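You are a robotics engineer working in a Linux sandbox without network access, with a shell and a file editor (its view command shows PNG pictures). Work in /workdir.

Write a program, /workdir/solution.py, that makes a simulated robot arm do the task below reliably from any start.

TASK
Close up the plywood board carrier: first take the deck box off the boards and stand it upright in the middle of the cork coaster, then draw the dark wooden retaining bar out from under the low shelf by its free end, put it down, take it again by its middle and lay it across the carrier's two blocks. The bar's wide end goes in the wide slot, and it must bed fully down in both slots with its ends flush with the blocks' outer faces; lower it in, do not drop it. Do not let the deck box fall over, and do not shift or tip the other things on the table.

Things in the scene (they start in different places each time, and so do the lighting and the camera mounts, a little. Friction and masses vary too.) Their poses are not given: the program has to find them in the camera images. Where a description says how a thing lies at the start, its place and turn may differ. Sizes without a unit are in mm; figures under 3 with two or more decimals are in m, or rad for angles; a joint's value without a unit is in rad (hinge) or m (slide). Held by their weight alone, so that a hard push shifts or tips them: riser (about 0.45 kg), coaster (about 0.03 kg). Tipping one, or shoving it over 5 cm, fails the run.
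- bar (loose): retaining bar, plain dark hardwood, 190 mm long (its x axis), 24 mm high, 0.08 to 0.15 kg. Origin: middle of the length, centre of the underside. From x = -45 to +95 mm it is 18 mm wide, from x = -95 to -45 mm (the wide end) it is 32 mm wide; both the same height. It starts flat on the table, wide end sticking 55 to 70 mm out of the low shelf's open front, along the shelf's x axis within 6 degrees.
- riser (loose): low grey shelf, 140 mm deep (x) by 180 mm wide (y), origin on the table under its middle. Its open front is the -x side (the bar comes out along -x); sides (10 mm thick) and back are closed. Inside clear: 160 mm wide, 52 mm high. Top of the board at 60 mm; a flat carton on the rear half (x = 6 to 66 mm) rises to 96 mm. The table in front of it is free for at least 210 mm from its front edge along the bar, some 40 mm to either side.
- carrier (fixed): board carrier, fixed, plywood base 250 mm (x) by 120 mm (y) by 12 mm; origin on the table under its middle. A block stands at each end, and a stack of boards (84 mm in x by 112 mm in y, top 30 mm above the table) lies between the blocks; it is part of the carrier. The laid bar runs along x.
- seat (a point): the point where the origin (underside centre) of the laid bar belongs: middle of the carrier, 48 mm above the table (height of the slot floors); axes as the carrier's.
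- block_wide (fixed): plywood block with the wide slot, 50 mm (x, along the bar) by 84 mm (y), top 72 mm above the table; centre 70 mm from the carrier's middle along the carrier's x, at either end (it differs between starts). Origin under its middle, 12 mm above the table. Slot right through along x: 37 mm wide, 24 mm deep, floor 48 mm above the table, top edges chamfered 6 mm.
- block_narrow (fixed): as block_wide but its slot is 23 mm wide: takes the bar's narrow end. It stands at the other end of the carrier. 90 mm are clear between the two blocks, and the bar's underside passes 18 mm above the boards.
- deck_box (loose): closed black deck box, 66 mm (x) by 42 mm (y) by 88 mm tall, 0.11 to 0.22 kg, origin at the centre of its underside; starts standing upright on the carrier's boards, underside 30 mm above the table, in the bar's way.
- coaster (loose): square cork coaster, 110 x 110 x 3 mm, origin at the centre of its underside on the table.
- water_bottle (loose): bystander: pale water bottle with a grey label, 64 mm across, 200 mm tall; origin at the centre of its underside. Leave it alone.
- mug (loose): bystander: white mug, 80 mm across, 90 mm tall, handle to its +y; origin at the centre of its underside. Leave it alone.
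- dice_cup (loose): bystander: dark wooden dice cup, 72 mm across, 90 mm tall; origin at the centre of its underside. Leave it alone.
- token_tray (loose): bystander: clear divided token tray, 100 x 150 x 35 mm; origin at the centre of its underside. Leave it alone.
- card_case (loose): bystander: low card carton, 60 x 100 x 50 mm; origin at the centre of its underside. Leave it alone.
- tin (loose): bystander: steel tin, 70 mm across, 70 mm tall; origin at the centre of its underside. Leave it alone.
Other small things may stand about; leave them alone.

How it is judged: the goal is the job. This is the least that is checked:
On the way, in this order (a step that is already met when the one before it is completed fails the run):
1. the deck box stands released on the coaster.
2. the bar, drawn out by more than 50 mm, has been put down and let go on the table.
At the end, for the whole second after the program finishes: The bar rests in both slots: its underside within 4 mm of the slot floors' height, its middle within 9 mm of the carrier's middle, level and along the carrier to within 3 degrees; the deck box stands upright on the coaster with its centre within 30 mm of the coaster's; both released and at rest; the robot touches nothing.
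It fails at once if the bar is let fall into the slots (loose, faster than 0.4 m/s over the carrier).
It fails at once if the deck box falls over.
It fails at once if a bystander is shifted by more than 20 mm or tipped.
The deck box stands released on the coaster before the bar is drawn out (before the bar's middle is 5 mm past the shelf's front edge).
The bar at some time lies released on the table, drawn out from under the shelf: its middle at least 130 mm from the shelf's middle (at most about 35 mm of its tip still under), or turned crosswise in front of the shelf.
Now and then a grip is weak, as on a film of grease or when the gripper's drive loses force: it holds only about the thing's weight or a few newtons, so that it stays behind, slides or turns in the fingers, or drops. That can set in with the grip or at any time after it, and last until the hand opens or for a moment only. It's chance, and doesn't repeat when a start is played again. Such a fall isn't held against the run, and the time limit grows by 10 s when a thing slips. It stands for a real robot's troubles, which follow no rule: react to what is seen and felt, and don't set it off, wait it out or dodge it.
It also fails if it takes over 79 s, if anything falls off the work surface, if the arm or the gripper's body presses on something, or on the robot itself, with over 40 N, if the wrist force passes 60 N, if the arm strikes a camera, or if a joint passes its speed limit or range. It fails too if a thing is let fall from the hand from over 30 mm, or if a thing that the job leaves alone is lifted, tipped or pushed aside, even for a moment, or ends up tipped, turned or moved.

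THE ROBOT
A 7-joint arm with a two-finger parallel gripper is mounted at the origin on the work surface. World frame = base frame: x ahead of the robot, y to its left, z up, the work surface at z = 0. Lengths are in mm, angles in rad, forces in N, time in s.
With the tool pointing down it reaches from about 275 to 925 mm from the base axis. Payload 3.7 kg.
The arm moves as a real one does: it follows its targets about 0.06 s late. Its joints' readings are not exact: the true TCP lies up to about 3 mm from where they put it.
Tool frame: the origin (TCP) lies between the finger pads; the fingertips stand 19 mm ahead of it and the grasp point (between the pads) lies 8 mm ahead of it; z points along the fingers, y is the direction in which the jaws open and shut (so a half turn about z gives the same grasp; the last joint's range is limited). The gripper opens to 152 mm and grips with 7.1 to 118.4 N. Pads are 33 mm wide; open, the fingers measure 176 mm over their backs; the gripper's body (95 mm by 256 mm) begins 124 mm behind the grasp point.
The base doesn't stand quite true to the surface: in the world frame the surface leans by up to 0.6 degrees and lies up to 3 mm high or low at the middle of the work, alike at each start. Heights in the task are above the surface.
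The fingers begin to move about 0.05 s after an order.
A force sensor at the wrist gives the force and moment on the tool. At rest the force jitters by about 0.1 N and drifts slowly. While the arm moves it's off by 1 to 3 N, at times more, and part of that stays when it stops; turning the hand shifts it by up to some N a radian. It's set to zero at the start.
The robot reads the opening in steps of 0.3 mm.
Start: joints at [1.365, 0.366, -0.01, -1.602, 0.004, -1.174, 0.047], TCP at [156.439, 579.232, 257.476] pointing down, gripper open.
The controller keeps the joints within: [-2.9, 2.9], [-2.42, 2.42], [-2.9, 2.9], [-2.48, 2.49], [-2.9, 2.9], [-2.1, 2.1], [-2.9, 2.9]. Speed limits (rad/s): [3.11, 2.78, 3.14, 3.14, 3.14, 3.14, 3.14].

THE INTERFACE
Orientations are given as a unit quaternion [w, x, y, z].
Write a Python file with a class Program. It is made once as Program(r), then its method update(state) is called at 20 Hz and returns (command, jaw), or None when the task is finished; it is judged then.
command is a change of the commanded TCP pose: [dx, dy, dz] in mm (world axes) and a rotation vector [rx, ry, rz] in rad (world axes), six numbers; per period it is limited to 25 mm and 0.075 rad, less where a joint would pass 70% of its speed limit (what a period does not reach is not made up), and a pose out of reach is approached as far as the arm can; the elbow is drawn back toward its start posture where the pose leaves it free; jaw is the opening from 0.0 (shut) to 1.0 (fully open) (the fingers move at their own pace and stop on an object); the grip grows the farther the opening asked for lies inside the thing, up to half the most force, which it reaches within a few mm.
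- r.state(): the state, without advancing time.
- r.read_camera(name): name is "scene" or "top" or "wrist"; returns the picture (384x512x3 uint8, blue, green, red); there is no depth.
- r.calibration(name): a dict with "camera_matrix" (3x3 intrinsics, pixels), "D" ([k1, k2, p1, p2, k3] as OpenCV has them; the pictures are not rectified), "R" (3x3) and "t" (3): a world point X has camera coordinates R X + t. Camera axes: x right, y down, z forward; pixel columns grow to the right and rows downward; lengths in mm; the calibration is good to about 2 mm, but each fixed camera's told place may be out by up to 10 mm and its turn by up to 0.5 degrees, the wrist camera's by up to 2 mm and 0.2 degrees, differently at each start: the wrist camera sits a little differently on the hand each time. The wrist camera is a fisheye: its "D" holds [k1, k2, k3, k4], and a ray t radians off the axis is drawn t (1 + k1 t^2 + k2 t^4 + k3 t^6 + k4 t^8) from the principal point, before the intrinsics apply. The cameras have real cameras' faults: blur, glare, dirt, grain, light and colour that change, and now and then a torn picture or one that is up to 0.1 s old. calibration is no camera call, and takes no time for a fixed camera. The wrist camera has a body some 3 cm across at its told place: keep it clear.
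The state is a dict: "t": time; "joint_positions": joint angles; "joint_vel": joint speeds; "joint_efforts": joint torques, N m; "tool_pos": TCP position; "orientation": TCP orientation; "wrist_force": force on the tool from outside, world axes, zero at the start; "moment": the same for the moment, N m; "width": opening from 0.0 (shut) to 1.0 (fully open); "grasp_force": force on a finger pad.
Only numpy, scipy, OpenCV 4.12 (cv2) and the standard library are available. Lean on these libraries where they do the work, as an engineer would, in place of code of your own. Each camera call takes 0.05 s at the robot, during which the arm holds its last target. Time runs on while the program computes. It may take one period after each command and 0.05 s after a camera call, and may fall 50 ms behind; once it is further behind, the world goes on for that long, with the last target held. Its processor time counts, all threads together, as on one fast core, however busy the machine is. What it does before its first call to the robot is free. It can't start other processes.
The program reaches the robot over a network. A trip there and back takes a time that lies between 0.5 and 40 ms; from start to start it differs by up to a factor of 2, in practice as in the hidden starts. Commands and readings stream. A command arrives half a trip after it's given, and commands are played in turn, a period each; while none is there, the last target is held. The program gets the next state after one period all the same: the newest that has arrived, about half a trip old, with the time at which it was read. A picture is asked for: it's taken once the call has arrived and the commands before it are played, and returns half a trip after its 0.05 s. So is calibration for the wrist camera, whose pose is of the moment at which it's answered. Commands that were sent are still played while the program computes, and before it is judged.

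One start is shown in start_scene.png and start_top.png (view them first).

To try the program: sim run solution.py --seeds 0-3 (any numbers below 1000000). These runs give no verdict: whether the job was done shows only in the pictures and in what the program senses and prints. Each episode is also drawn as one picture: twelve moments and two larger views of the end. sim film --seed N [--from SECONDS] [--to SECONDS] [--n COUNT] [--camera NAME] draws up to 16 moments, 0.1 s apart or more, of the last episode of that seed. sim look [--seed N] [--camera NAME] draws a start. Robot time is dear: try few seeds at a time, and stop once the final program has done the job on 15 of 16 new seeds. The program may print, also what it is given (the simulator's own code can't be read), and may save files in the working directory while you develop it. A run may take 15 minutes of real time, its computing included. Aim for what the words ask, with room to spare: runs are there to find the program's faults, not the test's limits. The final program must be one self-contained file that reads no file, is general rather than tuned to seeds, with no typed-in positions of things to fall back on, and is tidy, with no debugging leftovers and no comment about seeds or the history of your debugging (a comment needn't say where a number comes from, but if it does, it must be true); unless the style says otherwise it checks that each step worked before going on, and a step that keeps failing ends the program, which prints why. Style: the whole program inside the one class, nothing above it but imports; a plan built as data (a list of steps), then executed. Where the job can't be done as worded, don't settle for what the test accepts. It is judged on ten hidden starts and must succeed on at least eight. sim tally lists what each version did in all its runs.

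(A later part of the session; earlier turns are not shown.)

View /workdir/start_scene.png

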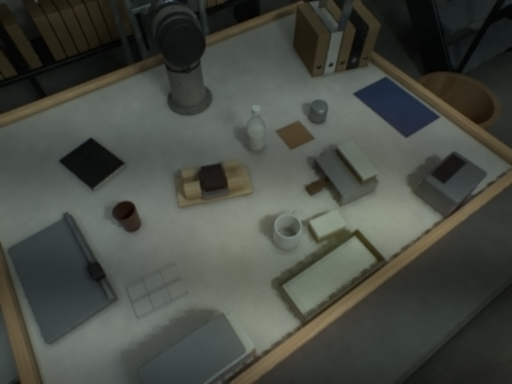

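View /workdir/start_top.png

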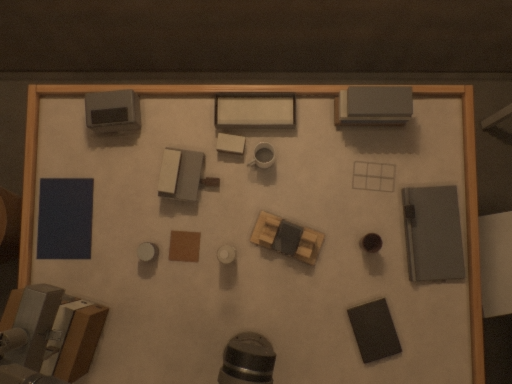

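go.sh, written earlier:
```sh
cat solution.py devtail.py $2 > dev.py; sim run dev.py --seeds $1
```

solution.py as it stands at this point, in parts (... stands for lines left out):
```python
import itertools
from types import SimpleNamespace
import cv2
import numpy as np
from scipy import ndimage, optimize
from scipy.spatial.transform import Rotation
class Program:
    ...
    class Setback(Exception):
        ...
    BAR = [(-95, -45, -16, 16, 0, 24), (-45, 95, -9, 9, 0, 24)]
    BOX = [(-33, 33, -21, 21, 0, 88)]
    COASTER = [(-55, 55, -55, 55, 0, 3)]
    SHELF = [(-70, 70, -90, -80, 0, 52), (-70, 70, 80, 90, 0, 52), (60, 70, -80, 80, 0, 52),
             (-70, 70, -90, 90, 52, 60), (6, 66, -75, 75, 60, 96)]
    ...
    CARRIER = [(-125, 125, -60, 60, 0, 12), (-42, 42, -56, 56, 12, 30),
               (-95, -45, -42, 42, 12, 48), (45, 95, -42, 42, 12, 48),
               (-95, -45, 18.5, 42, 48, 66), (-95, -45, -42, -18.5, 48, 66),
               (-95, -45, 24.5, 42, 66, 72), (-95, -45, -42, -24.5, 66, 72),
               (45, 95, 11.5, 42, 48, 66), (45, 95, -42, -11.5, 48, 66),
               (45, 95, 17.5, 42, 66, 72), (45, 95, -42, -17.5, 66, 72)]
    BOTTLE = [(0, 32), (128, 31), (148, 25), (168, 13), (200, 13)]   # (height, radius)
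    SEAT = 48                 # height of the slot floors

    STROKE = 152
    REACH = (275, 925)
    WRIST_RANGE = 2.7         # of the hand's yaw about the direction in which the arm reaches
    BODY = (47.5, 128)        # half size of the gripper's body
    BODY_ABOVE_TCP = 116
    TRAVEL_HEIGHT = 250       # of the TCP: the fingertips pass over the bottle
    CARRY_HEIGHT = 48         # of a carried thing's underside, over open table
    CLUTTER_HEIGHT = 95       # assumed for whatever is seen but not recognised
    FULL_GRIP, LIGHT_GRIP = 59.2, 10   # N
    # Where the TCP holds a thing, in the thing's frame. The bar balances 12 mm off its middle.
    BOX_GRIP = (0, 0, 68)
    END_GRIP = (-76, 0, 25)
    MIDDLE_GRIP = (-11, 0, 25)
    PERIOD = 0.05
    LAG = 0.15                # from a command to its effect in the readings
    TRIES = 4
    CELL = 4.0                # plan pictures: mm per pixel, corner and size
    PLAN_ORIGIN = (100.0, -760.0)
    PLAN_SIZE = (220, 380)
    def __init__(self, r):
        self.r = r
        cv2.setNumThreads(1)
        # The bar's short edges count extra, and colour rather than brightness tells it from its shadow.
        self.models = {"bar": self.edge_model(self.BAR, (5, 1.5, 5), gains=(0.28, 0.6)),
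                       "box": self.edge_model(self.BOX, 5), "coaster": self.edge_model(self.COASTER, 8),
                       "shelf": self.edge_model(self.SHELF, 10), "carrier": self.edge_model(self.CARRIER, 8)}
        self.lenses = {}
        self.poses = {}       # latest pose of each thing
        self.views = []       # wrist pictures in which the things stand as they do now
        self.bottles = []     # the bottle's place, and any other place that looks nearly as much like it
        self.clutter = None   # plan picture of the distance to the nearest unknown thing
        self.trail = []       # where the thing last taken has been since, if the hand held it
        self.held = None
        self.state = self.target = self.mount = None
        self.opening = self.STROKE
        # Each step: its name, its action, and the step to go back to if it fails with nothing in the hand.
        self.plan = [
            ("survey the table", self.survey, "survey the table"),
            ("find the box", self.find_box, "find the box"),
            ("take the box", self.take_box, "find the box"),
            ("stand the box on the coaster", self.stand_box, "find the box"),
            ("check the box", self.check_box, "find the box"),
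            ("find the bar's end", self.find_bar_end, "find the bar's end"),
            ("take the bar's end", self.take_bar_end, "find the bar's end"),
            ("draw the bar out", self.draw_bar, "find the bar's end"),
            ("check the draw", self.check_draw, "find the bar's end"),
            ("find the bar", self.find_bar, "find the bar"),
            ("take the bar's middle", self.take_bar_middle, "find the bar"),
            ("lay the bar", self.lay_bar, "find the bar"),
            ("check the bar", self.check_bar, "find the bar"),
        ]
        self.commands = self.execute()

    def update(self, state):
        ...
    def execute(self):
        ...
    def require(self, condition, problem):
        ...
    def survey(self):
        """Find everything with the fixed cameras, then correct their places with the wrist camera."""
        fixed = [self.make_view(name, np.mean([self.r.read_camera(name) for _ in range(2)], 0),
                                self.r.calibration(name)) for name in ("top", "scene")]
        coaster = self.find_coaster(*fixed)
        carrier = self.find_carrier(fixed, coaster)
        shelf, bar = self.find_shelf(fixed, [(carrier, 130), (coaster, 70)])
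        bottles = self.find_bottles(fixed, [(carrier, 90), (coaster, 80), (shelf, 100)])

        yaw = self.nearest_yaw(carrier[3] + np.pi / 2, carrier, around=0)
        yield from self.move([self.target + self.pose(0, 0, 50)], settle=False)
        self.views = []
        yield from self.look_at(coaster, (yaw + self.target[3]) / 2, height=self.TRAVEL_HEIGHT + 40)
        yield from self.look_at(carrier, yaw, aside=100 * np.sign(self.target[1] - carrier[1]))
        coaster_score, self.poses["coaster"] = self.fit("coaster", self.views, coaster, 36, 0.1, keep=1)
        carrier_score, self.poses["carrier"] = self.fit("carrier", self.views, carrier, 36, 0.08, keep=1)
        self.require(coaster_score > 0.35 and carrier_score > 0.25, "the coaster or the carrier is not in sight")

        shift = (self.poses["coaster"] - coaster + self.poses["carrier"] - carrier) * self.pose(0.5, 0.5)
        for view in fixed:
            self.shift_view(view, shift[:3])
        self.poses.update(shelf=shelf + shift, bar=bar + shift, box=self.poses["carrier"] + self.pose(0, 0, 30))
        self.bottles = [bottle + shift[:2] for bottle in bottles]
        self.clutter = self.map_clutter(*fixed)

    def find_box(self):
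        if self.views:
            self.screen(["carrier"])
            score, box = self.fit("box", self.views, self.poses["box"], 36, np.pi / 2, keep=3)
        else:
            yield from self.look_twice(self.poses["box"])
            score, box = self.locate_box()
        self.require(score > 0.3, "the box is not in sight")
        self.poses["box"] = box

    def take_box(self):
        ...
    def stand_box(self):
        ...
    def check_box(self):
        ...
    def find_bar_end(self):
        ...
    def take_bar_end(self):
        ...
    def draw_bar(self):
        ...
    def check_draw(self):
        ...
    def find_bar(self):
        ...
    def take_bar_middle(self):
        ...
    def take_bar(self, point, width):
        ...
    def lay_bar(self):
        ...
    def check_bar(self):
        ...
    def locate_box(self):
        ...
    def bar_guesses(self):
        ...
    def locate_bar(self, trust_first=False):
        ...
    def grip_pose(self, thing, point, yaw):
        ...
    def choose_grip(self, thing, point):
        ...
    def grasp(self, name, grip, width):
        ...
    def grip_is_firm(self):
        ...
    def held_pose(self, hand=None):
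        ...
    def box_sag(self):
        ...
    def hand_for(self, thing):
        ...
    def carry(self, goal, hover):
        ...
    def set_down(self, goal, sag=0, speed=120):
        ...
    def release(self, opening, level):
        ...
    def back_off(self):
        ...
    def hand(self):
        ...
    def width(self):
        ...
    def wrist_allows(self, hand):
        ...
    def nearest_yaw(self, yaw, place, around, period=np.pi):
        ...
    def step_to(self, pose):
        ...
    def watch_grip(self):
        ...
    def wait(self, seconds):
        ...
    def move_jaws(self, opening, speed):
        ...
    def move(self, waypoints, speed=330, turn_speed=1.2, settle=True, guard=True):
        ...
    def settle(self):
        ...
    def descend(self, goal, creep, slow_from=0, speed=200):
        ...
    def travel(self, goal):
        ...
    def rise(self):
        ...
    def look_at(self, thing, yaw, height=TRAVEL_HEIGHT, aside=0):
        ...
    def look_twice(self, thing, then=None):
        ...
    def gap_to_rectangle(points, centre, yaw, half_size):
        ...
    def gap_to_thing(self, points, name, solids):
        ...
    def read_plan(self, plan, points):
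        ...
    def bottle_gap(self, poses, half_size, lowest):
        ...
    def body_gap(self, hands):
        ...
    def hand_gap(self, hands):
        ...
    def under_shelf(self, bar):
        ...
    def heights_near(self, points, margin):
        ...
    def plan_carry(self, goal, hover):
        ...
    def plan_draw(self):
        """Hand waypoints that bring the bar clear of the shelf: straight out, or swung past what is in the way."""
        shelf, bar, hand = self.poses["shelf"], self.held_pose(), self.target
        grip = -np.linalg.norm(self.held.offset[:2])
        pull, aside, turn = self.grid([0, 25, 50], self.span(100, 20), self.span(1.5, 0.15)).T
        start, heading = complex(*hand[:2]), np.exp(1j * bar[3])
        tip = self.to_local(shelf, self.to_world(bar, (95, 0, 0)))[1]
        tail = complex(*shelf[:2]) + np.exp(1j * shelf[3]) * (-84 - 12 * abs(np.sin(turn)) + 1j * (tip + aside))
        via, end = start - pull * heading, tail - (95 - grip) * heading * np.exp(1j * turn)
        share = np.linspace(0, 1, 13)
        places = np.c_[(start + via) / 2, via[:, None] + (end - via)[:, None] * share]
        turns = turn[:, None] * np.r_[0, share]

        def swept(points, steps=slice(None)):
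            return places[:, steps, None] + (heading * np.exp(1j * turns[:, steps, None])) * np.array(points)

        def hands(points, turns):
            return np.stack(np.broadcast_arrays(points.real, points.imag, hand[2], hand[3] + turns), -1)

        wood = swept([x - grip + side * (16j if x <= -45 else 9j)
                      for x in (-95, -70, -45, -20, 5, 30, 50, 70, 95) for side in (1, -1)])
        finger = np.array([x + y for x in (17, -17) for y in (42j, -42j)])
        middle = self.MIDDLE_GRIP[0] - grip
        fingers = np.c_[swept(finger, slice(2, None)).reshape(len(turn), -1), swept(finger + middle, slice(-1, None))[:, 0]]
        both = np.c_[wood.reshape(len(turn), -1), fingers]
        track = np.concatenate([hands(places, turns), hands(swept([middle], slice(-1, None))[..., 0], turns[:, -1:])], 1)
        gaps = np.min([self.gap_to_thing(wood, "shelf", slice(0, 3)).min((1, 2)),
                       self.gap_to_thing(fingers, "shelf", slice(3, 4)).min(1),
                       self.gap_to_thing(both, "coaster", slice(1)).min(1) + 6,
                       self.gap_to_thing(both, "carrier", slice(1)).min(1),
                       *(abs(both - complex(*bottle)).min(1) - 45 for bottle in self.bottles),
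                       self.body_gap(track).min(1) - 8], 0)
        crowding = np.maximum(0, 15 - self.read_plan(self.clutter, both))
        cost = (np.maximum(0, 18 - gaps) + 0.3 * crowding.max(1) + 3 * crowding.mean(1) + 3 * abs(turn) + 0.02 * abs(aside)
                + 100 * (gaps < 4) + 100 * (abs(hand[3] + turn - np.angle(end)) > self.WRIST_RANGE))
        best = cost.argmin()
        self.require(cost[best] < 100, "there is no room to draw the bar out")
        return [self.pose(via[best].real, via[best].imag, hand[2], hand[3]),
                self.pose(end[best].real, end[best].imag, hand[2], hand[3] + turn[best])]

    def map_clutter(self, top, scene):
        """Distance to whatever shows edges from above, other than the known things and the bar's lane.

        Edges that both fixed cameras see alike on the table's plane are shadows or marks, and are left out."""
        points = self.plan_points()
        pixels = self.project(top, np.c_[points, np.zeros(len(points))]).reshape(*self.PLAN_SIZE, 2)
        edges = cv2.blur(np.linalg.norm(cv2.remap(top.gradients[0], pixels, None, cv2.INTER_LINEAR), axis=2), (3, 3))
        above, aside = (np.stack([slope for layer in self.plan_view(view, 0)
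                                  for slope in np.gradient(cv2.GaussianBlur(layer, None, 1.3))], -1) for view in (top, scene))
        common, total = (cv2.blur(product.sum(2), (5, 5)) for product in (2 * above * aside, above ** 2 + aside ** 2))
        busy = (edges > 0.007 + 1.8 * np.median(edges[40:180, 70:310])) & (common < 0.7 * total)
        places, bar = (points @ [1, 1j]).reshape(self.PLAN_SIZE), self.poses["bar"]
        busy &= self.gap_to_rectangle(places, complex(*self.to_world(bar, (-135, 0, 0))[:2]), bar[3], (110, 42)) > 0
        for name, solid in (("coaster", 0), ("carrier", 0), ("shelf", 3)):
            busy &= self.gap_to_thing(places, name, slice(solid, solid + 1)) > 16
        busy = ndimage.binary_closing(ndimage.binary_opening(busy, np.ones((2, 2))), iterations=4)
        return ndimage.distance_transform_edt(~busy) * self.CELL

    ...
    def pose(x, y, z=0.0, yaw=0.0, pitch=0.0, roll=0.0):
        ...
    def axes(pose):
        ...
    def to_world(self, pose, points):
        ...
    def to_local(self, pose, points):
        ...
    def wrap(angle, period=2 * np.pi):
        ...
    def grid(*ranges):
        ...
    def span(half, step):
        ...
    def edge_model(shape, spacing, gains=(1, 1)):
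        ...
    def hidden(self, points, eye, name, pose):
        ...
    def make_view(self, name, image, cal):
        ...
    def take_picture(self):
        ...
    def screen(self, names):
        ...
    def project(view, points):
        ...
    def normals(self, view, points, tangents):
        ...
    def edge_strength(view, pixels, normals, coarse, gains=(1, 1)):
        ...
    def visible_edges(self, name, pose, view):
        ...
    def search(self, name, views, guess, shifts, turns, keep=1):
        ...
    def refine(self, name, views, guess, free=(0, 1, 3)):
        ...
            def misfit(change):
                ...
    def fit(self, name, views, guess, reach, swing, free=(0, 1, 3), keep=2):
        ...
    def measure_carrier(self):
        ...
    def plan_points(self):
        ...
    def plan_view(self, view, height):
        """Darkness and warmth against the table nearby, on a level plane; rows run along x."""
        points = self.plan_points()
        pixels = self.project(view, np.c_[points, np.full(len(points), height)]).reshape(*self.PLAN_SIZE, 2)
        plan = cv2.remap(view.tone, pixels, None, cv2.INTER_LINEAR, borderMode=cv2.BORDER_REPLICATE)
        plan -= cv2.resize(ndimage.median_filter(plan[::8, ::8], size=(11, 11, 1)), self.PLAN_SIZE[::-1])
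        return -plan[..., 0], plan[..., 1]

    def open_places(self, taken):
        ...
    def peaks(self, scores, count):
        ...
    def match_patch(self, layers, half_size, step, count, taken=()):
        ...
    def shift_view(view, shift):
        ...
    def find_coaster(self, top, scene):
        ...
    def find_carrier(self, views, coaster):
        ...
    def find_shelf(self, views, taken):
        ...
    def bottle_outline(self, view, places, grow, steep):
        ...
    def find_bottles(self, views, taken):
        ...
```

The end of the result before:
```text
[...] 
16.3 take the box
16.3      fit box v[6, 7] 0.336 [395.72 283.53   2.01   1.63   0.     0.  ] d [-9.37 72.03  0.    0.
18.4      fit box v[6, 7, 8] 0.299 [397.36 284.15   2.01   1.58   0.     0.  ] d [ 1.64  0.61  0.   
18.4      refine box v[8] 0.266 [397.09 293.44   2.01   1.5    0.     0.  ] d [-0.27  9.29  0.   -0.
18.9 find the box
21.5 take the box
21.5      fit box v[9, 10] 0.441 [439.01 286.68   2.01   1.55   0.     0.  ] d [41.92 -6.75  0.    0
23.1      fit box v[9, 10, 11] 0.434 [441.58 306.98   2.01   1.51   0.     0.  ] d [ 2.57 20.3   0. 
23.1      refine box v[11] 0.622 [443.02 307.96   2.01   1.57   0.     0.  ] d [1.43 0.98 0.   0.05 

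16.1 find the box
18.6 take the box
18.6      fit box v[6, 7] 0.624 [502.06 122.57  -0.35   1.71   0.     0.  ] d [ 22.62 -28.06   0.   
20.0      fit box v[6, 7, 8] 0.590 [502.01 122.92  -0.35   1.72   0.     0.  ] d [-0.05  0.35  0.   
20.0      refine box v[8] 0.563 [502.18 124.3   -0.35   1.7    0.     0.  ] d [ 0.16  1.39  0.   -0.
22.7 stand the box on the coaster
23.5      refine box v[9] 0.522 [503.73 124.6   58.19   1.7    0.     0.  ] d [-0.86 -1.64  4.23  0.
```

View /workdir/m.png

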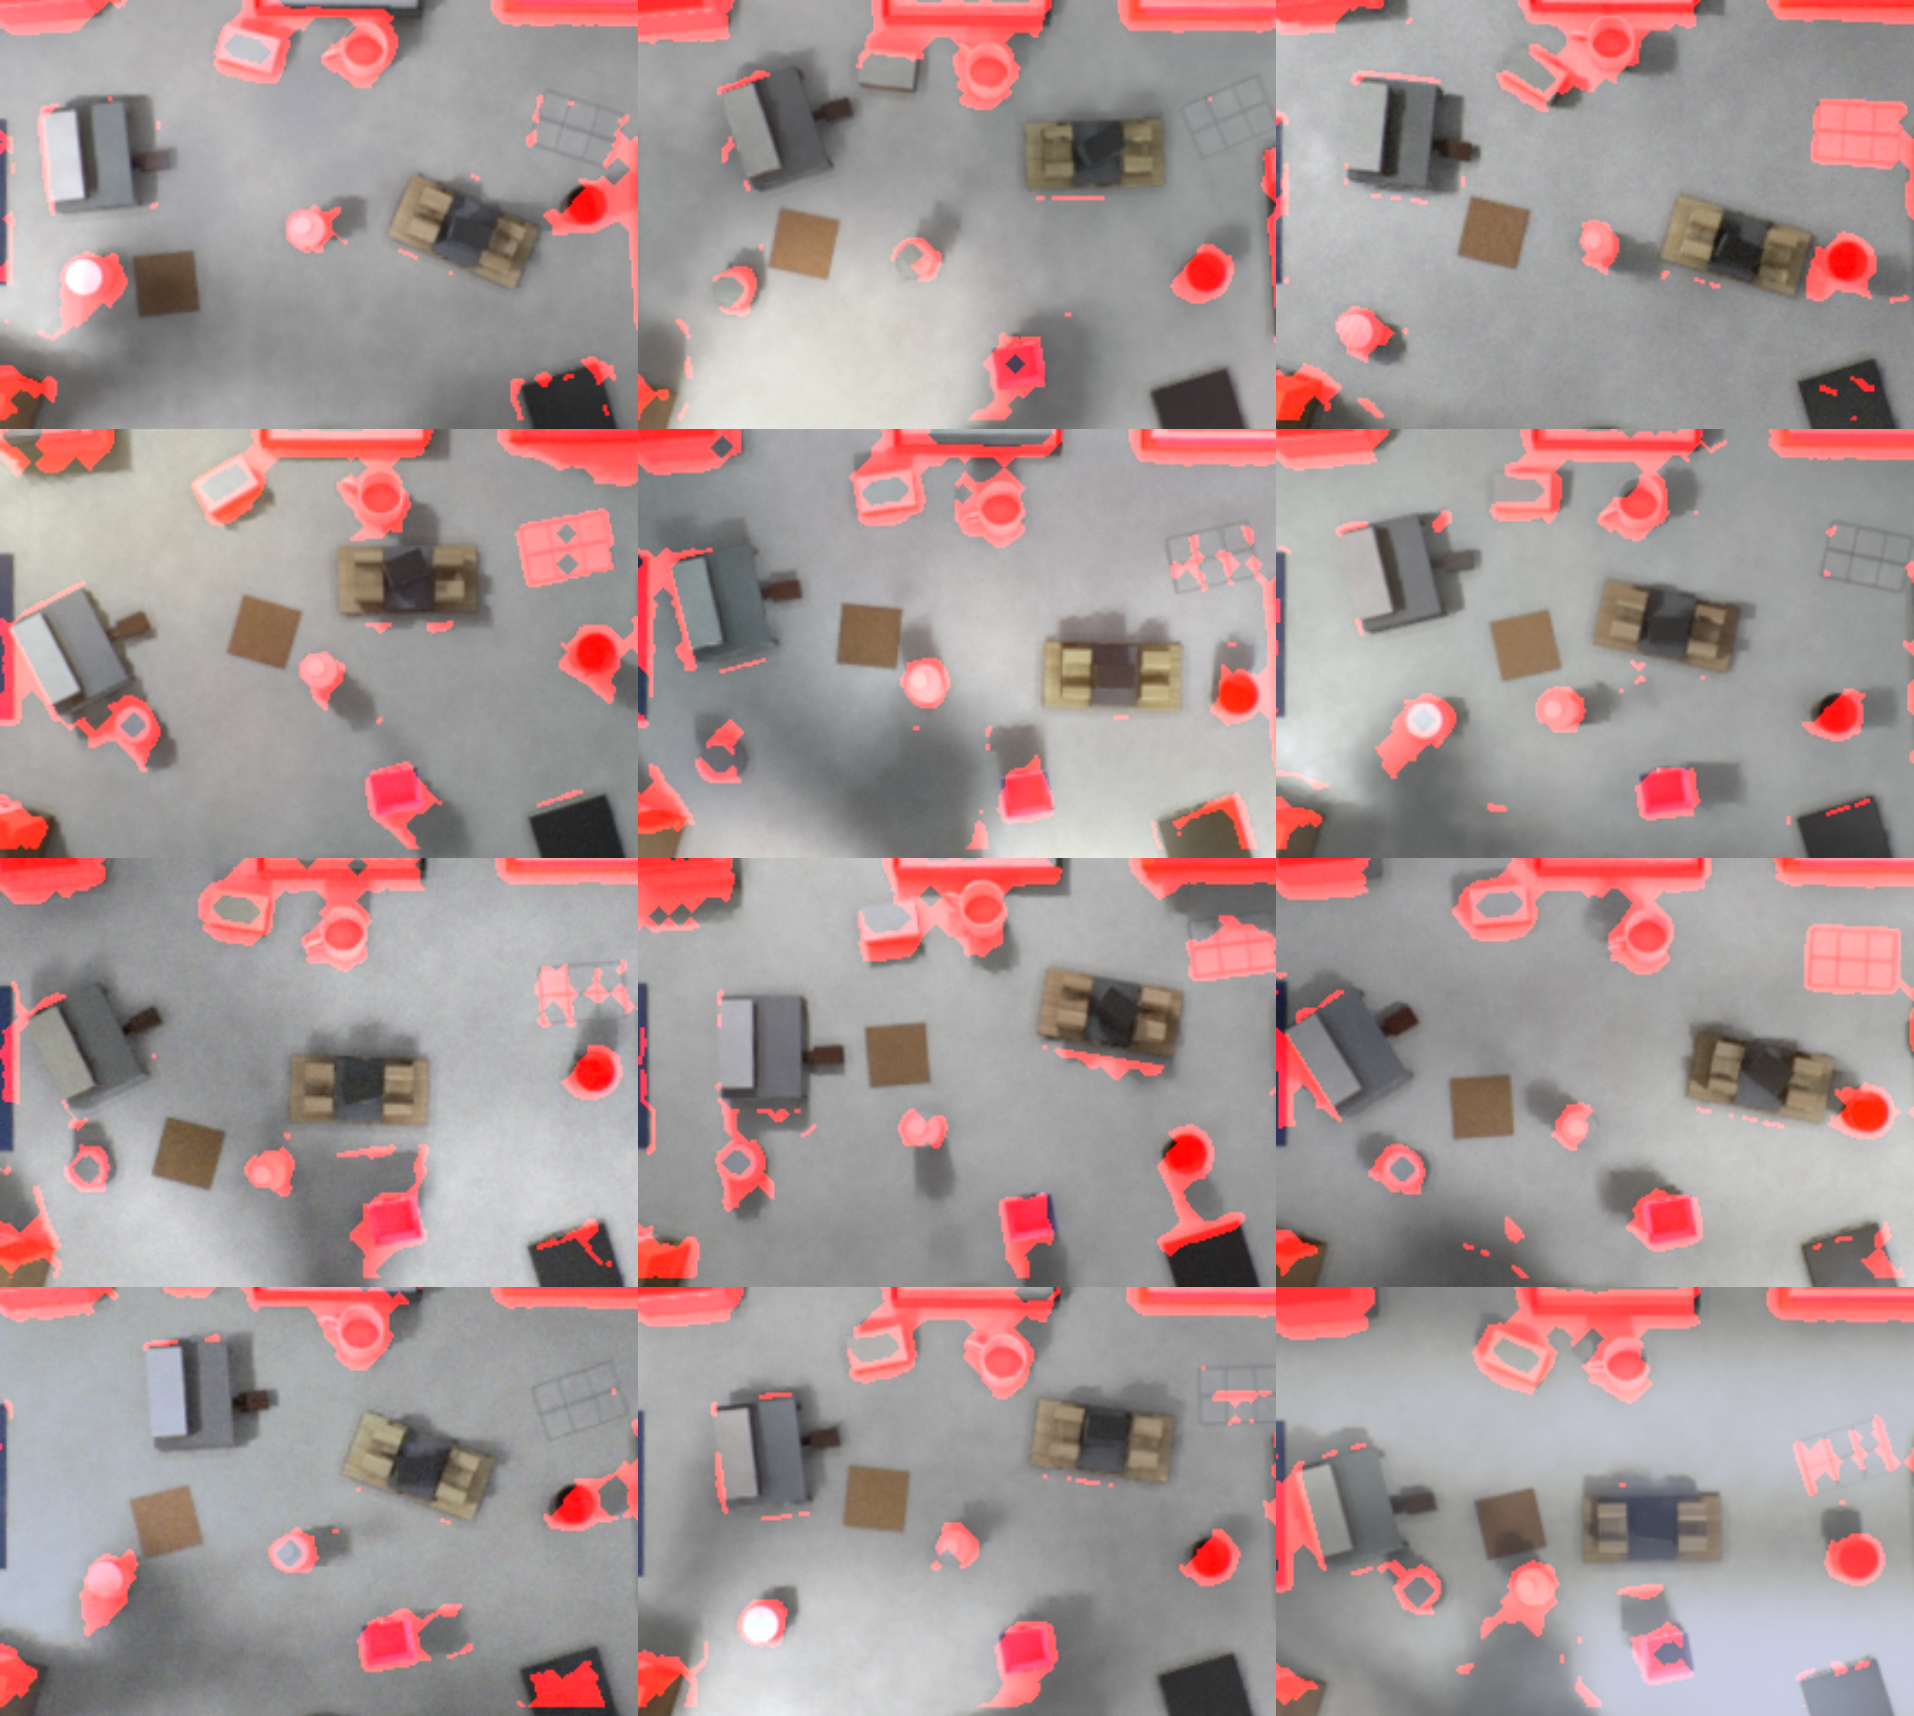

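```bash
cd /workdir; cat > e6.py <<'E'
exec(open('ed.py').read())
rep("CARRY_HEIGHT = 48 ","CARRY_HEIGHT = 59 ")
rep("        self.clutter = None   # plan picture of the distance to the nearest unknown thing\n",
"        self.marks = None     # plan picture: distance to anything unknown that shows on the table\n        self.clutter = None   # the same without shadows and flat things\n")
rep("self.clutter = self.map_clutter(*fixed)","self.marks, self.clutter = self.map_clutter(*fixed)")
rep("self.read_plan(self.clutter, both)","self.read_plan(self.marks, both)")
sub('        """Distance to whatever shows edges','        points = self.plan_points()','''        """Distances to whatever shows edges from above, other than the known things and the bar's lane.

        The second map leaves out edges that both fixed cameras see alike on the table's plane."""
''')
rep("        busy = (edges > 0.007 + 1.8 * np.median(edges[40:180, 70:310])) & (common < 0.7 * total)\n","        busy = edges > 0.007 + 1.8 * np.median(edges[40:180, 70:310])\n")
sub("        busy = ndimage.binary_closing(","    # ------",'''        return [self.CELL * ndimage.distance_transform_edt(
                    ~ndimage.binary_closing(ndimage.binary_opening(cells, np.ones((2, 2))), iterations=4))
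                for cells in (busy, busy & (common < 0.7 * total))]

''')
rep('''            score, box = self.locate_box()
        self.require(score > 0.3, "the box is not in sight")
''','''            score, box = self.locate_box()
        self.require(score > (0.46 if box[2] < 15 else 0.3), "no upright box is in sight")
''')
save()
E
python3 e6.py; sh go.sh 23-30
```

```text
seed 23: ran (46.48 s, 1.33 s of it while the program computed)
  peaks (forces smoothed over 0.04 s; joint_speed as a share of its limit): {'wrist_N': 19.73, 'joint_speed': 0.3}
  printed:
    /workdir/runs/1799225556.756687.pkl
    34.7 s: the grip is weak; gripping again
    Done at 45.1 s.
seed 24: ran (50.54 s, 1.32 s of it while the program computed)
  peaks (forces smoothed over 0.04 s; joint_speed as a share of its limit): {'wrist_N': 19.71, 'joint_speed': 0.42}
  printed:
    /workdir/runs/1799225556.766179.pkl
    38.5 s: could not lay the bar: the grip gave way on lifting, so it was renewed
    Done at 49.1 s.
seed 25: ran (45.97 s, 1.18 s of it while the program computed)
  peaks (forces smoothed over 0.04 s; joint_speed as a share of its limit): {'wrist_N': 18.55, 'joint_speed': 0.38}
  printed:
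    /workdir/runs/1799225556.864202.pkl
    Done at 44.6 s.
seed 26: ran (47.8 s, 1.32 s of it while the program computed)
  peaks (forces smoothed over 0.04 s; joint_speed as a share of its limit): {'wrist_N': 19.91, 'joint_speed': 0.43}
  printed:
    /workdir/runs/1799225556.760074.pkl
    27.5 s: the grip is weak; gripping again
    Done at 46.4 s.
seed 27: ran (45.52 s, 1.34 s of it while the program computed)
  peaks (forces smoothed over 0.04 s; joint_speed as a share of its limit): {'wrist_N': 19.94, 'joint_speed': 0.39}
  printed:
    /workdir/runs/1799225594.558296.pkl
    12.1 s: the grip is weak; gripping again
    12.9 s: the grip is weak; gripping again
    Done at 44.1 s.
seed 28: ran (48.3 s, 2.05 s of it while the program computed)
  peaks (forces smoothed over 0.04 s; joint_speed as a share of its limit): {'wrist_N': 20.17, 'joint_speed': 0.33}
  printed:
    /workdir/runs/1799225595.739017.pkl
    5.7 s: could not find the box: no upright box is in sight
    14.7 s: the grip is weak; gripping again
    29.7 s: the grip is weak; gripping again
    Done at 46.9 s.
seed 29: ran (46.13 s, 1.3 s of it while the program computed)
  peaks (forces smoothed over 0.04 s; joint_speed as a share of its limit): {'wrist_N': 19.52, 'joint_speed': 0.4}
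  printed:
    /workdir/runs/1799225597.969083.pkl
    Done at 44.7 s.
seed 30: ran (43.77 s, 1.17 s of it while the program computed)
  peaks (forces smoothed over 0.04 s; joint_speed as a share of its limit): {'wrist_N': 21.08, 'joint_speed': 0.47}
  printed:
    /workdir/runs/1799225599.783634.pkl
    25.0 s: the grip is weak; gripping again
    Done at 42.4 s.
seed 23 drawn, picture: /workdir/pics/film_45_23.png
seed 24 drawn, picture: /workdir/pics/film_45_24.png
seed 25 drawn, picture: /workdir/pics/film_45_25.png
seed 26 drawn, picture: /workdir/pics/film_45_26.png
seed 27 drawn, picture: /workdir/pics/film_45_27.png
seed 28 drawn, picture: /workdir/pics/film_45_28.png
seed 29 drawn, picture: /workdir/pics/film_45_29.png
seed 30 drawn, picture: /workdir/pics/film_45_30.png
8 run
```

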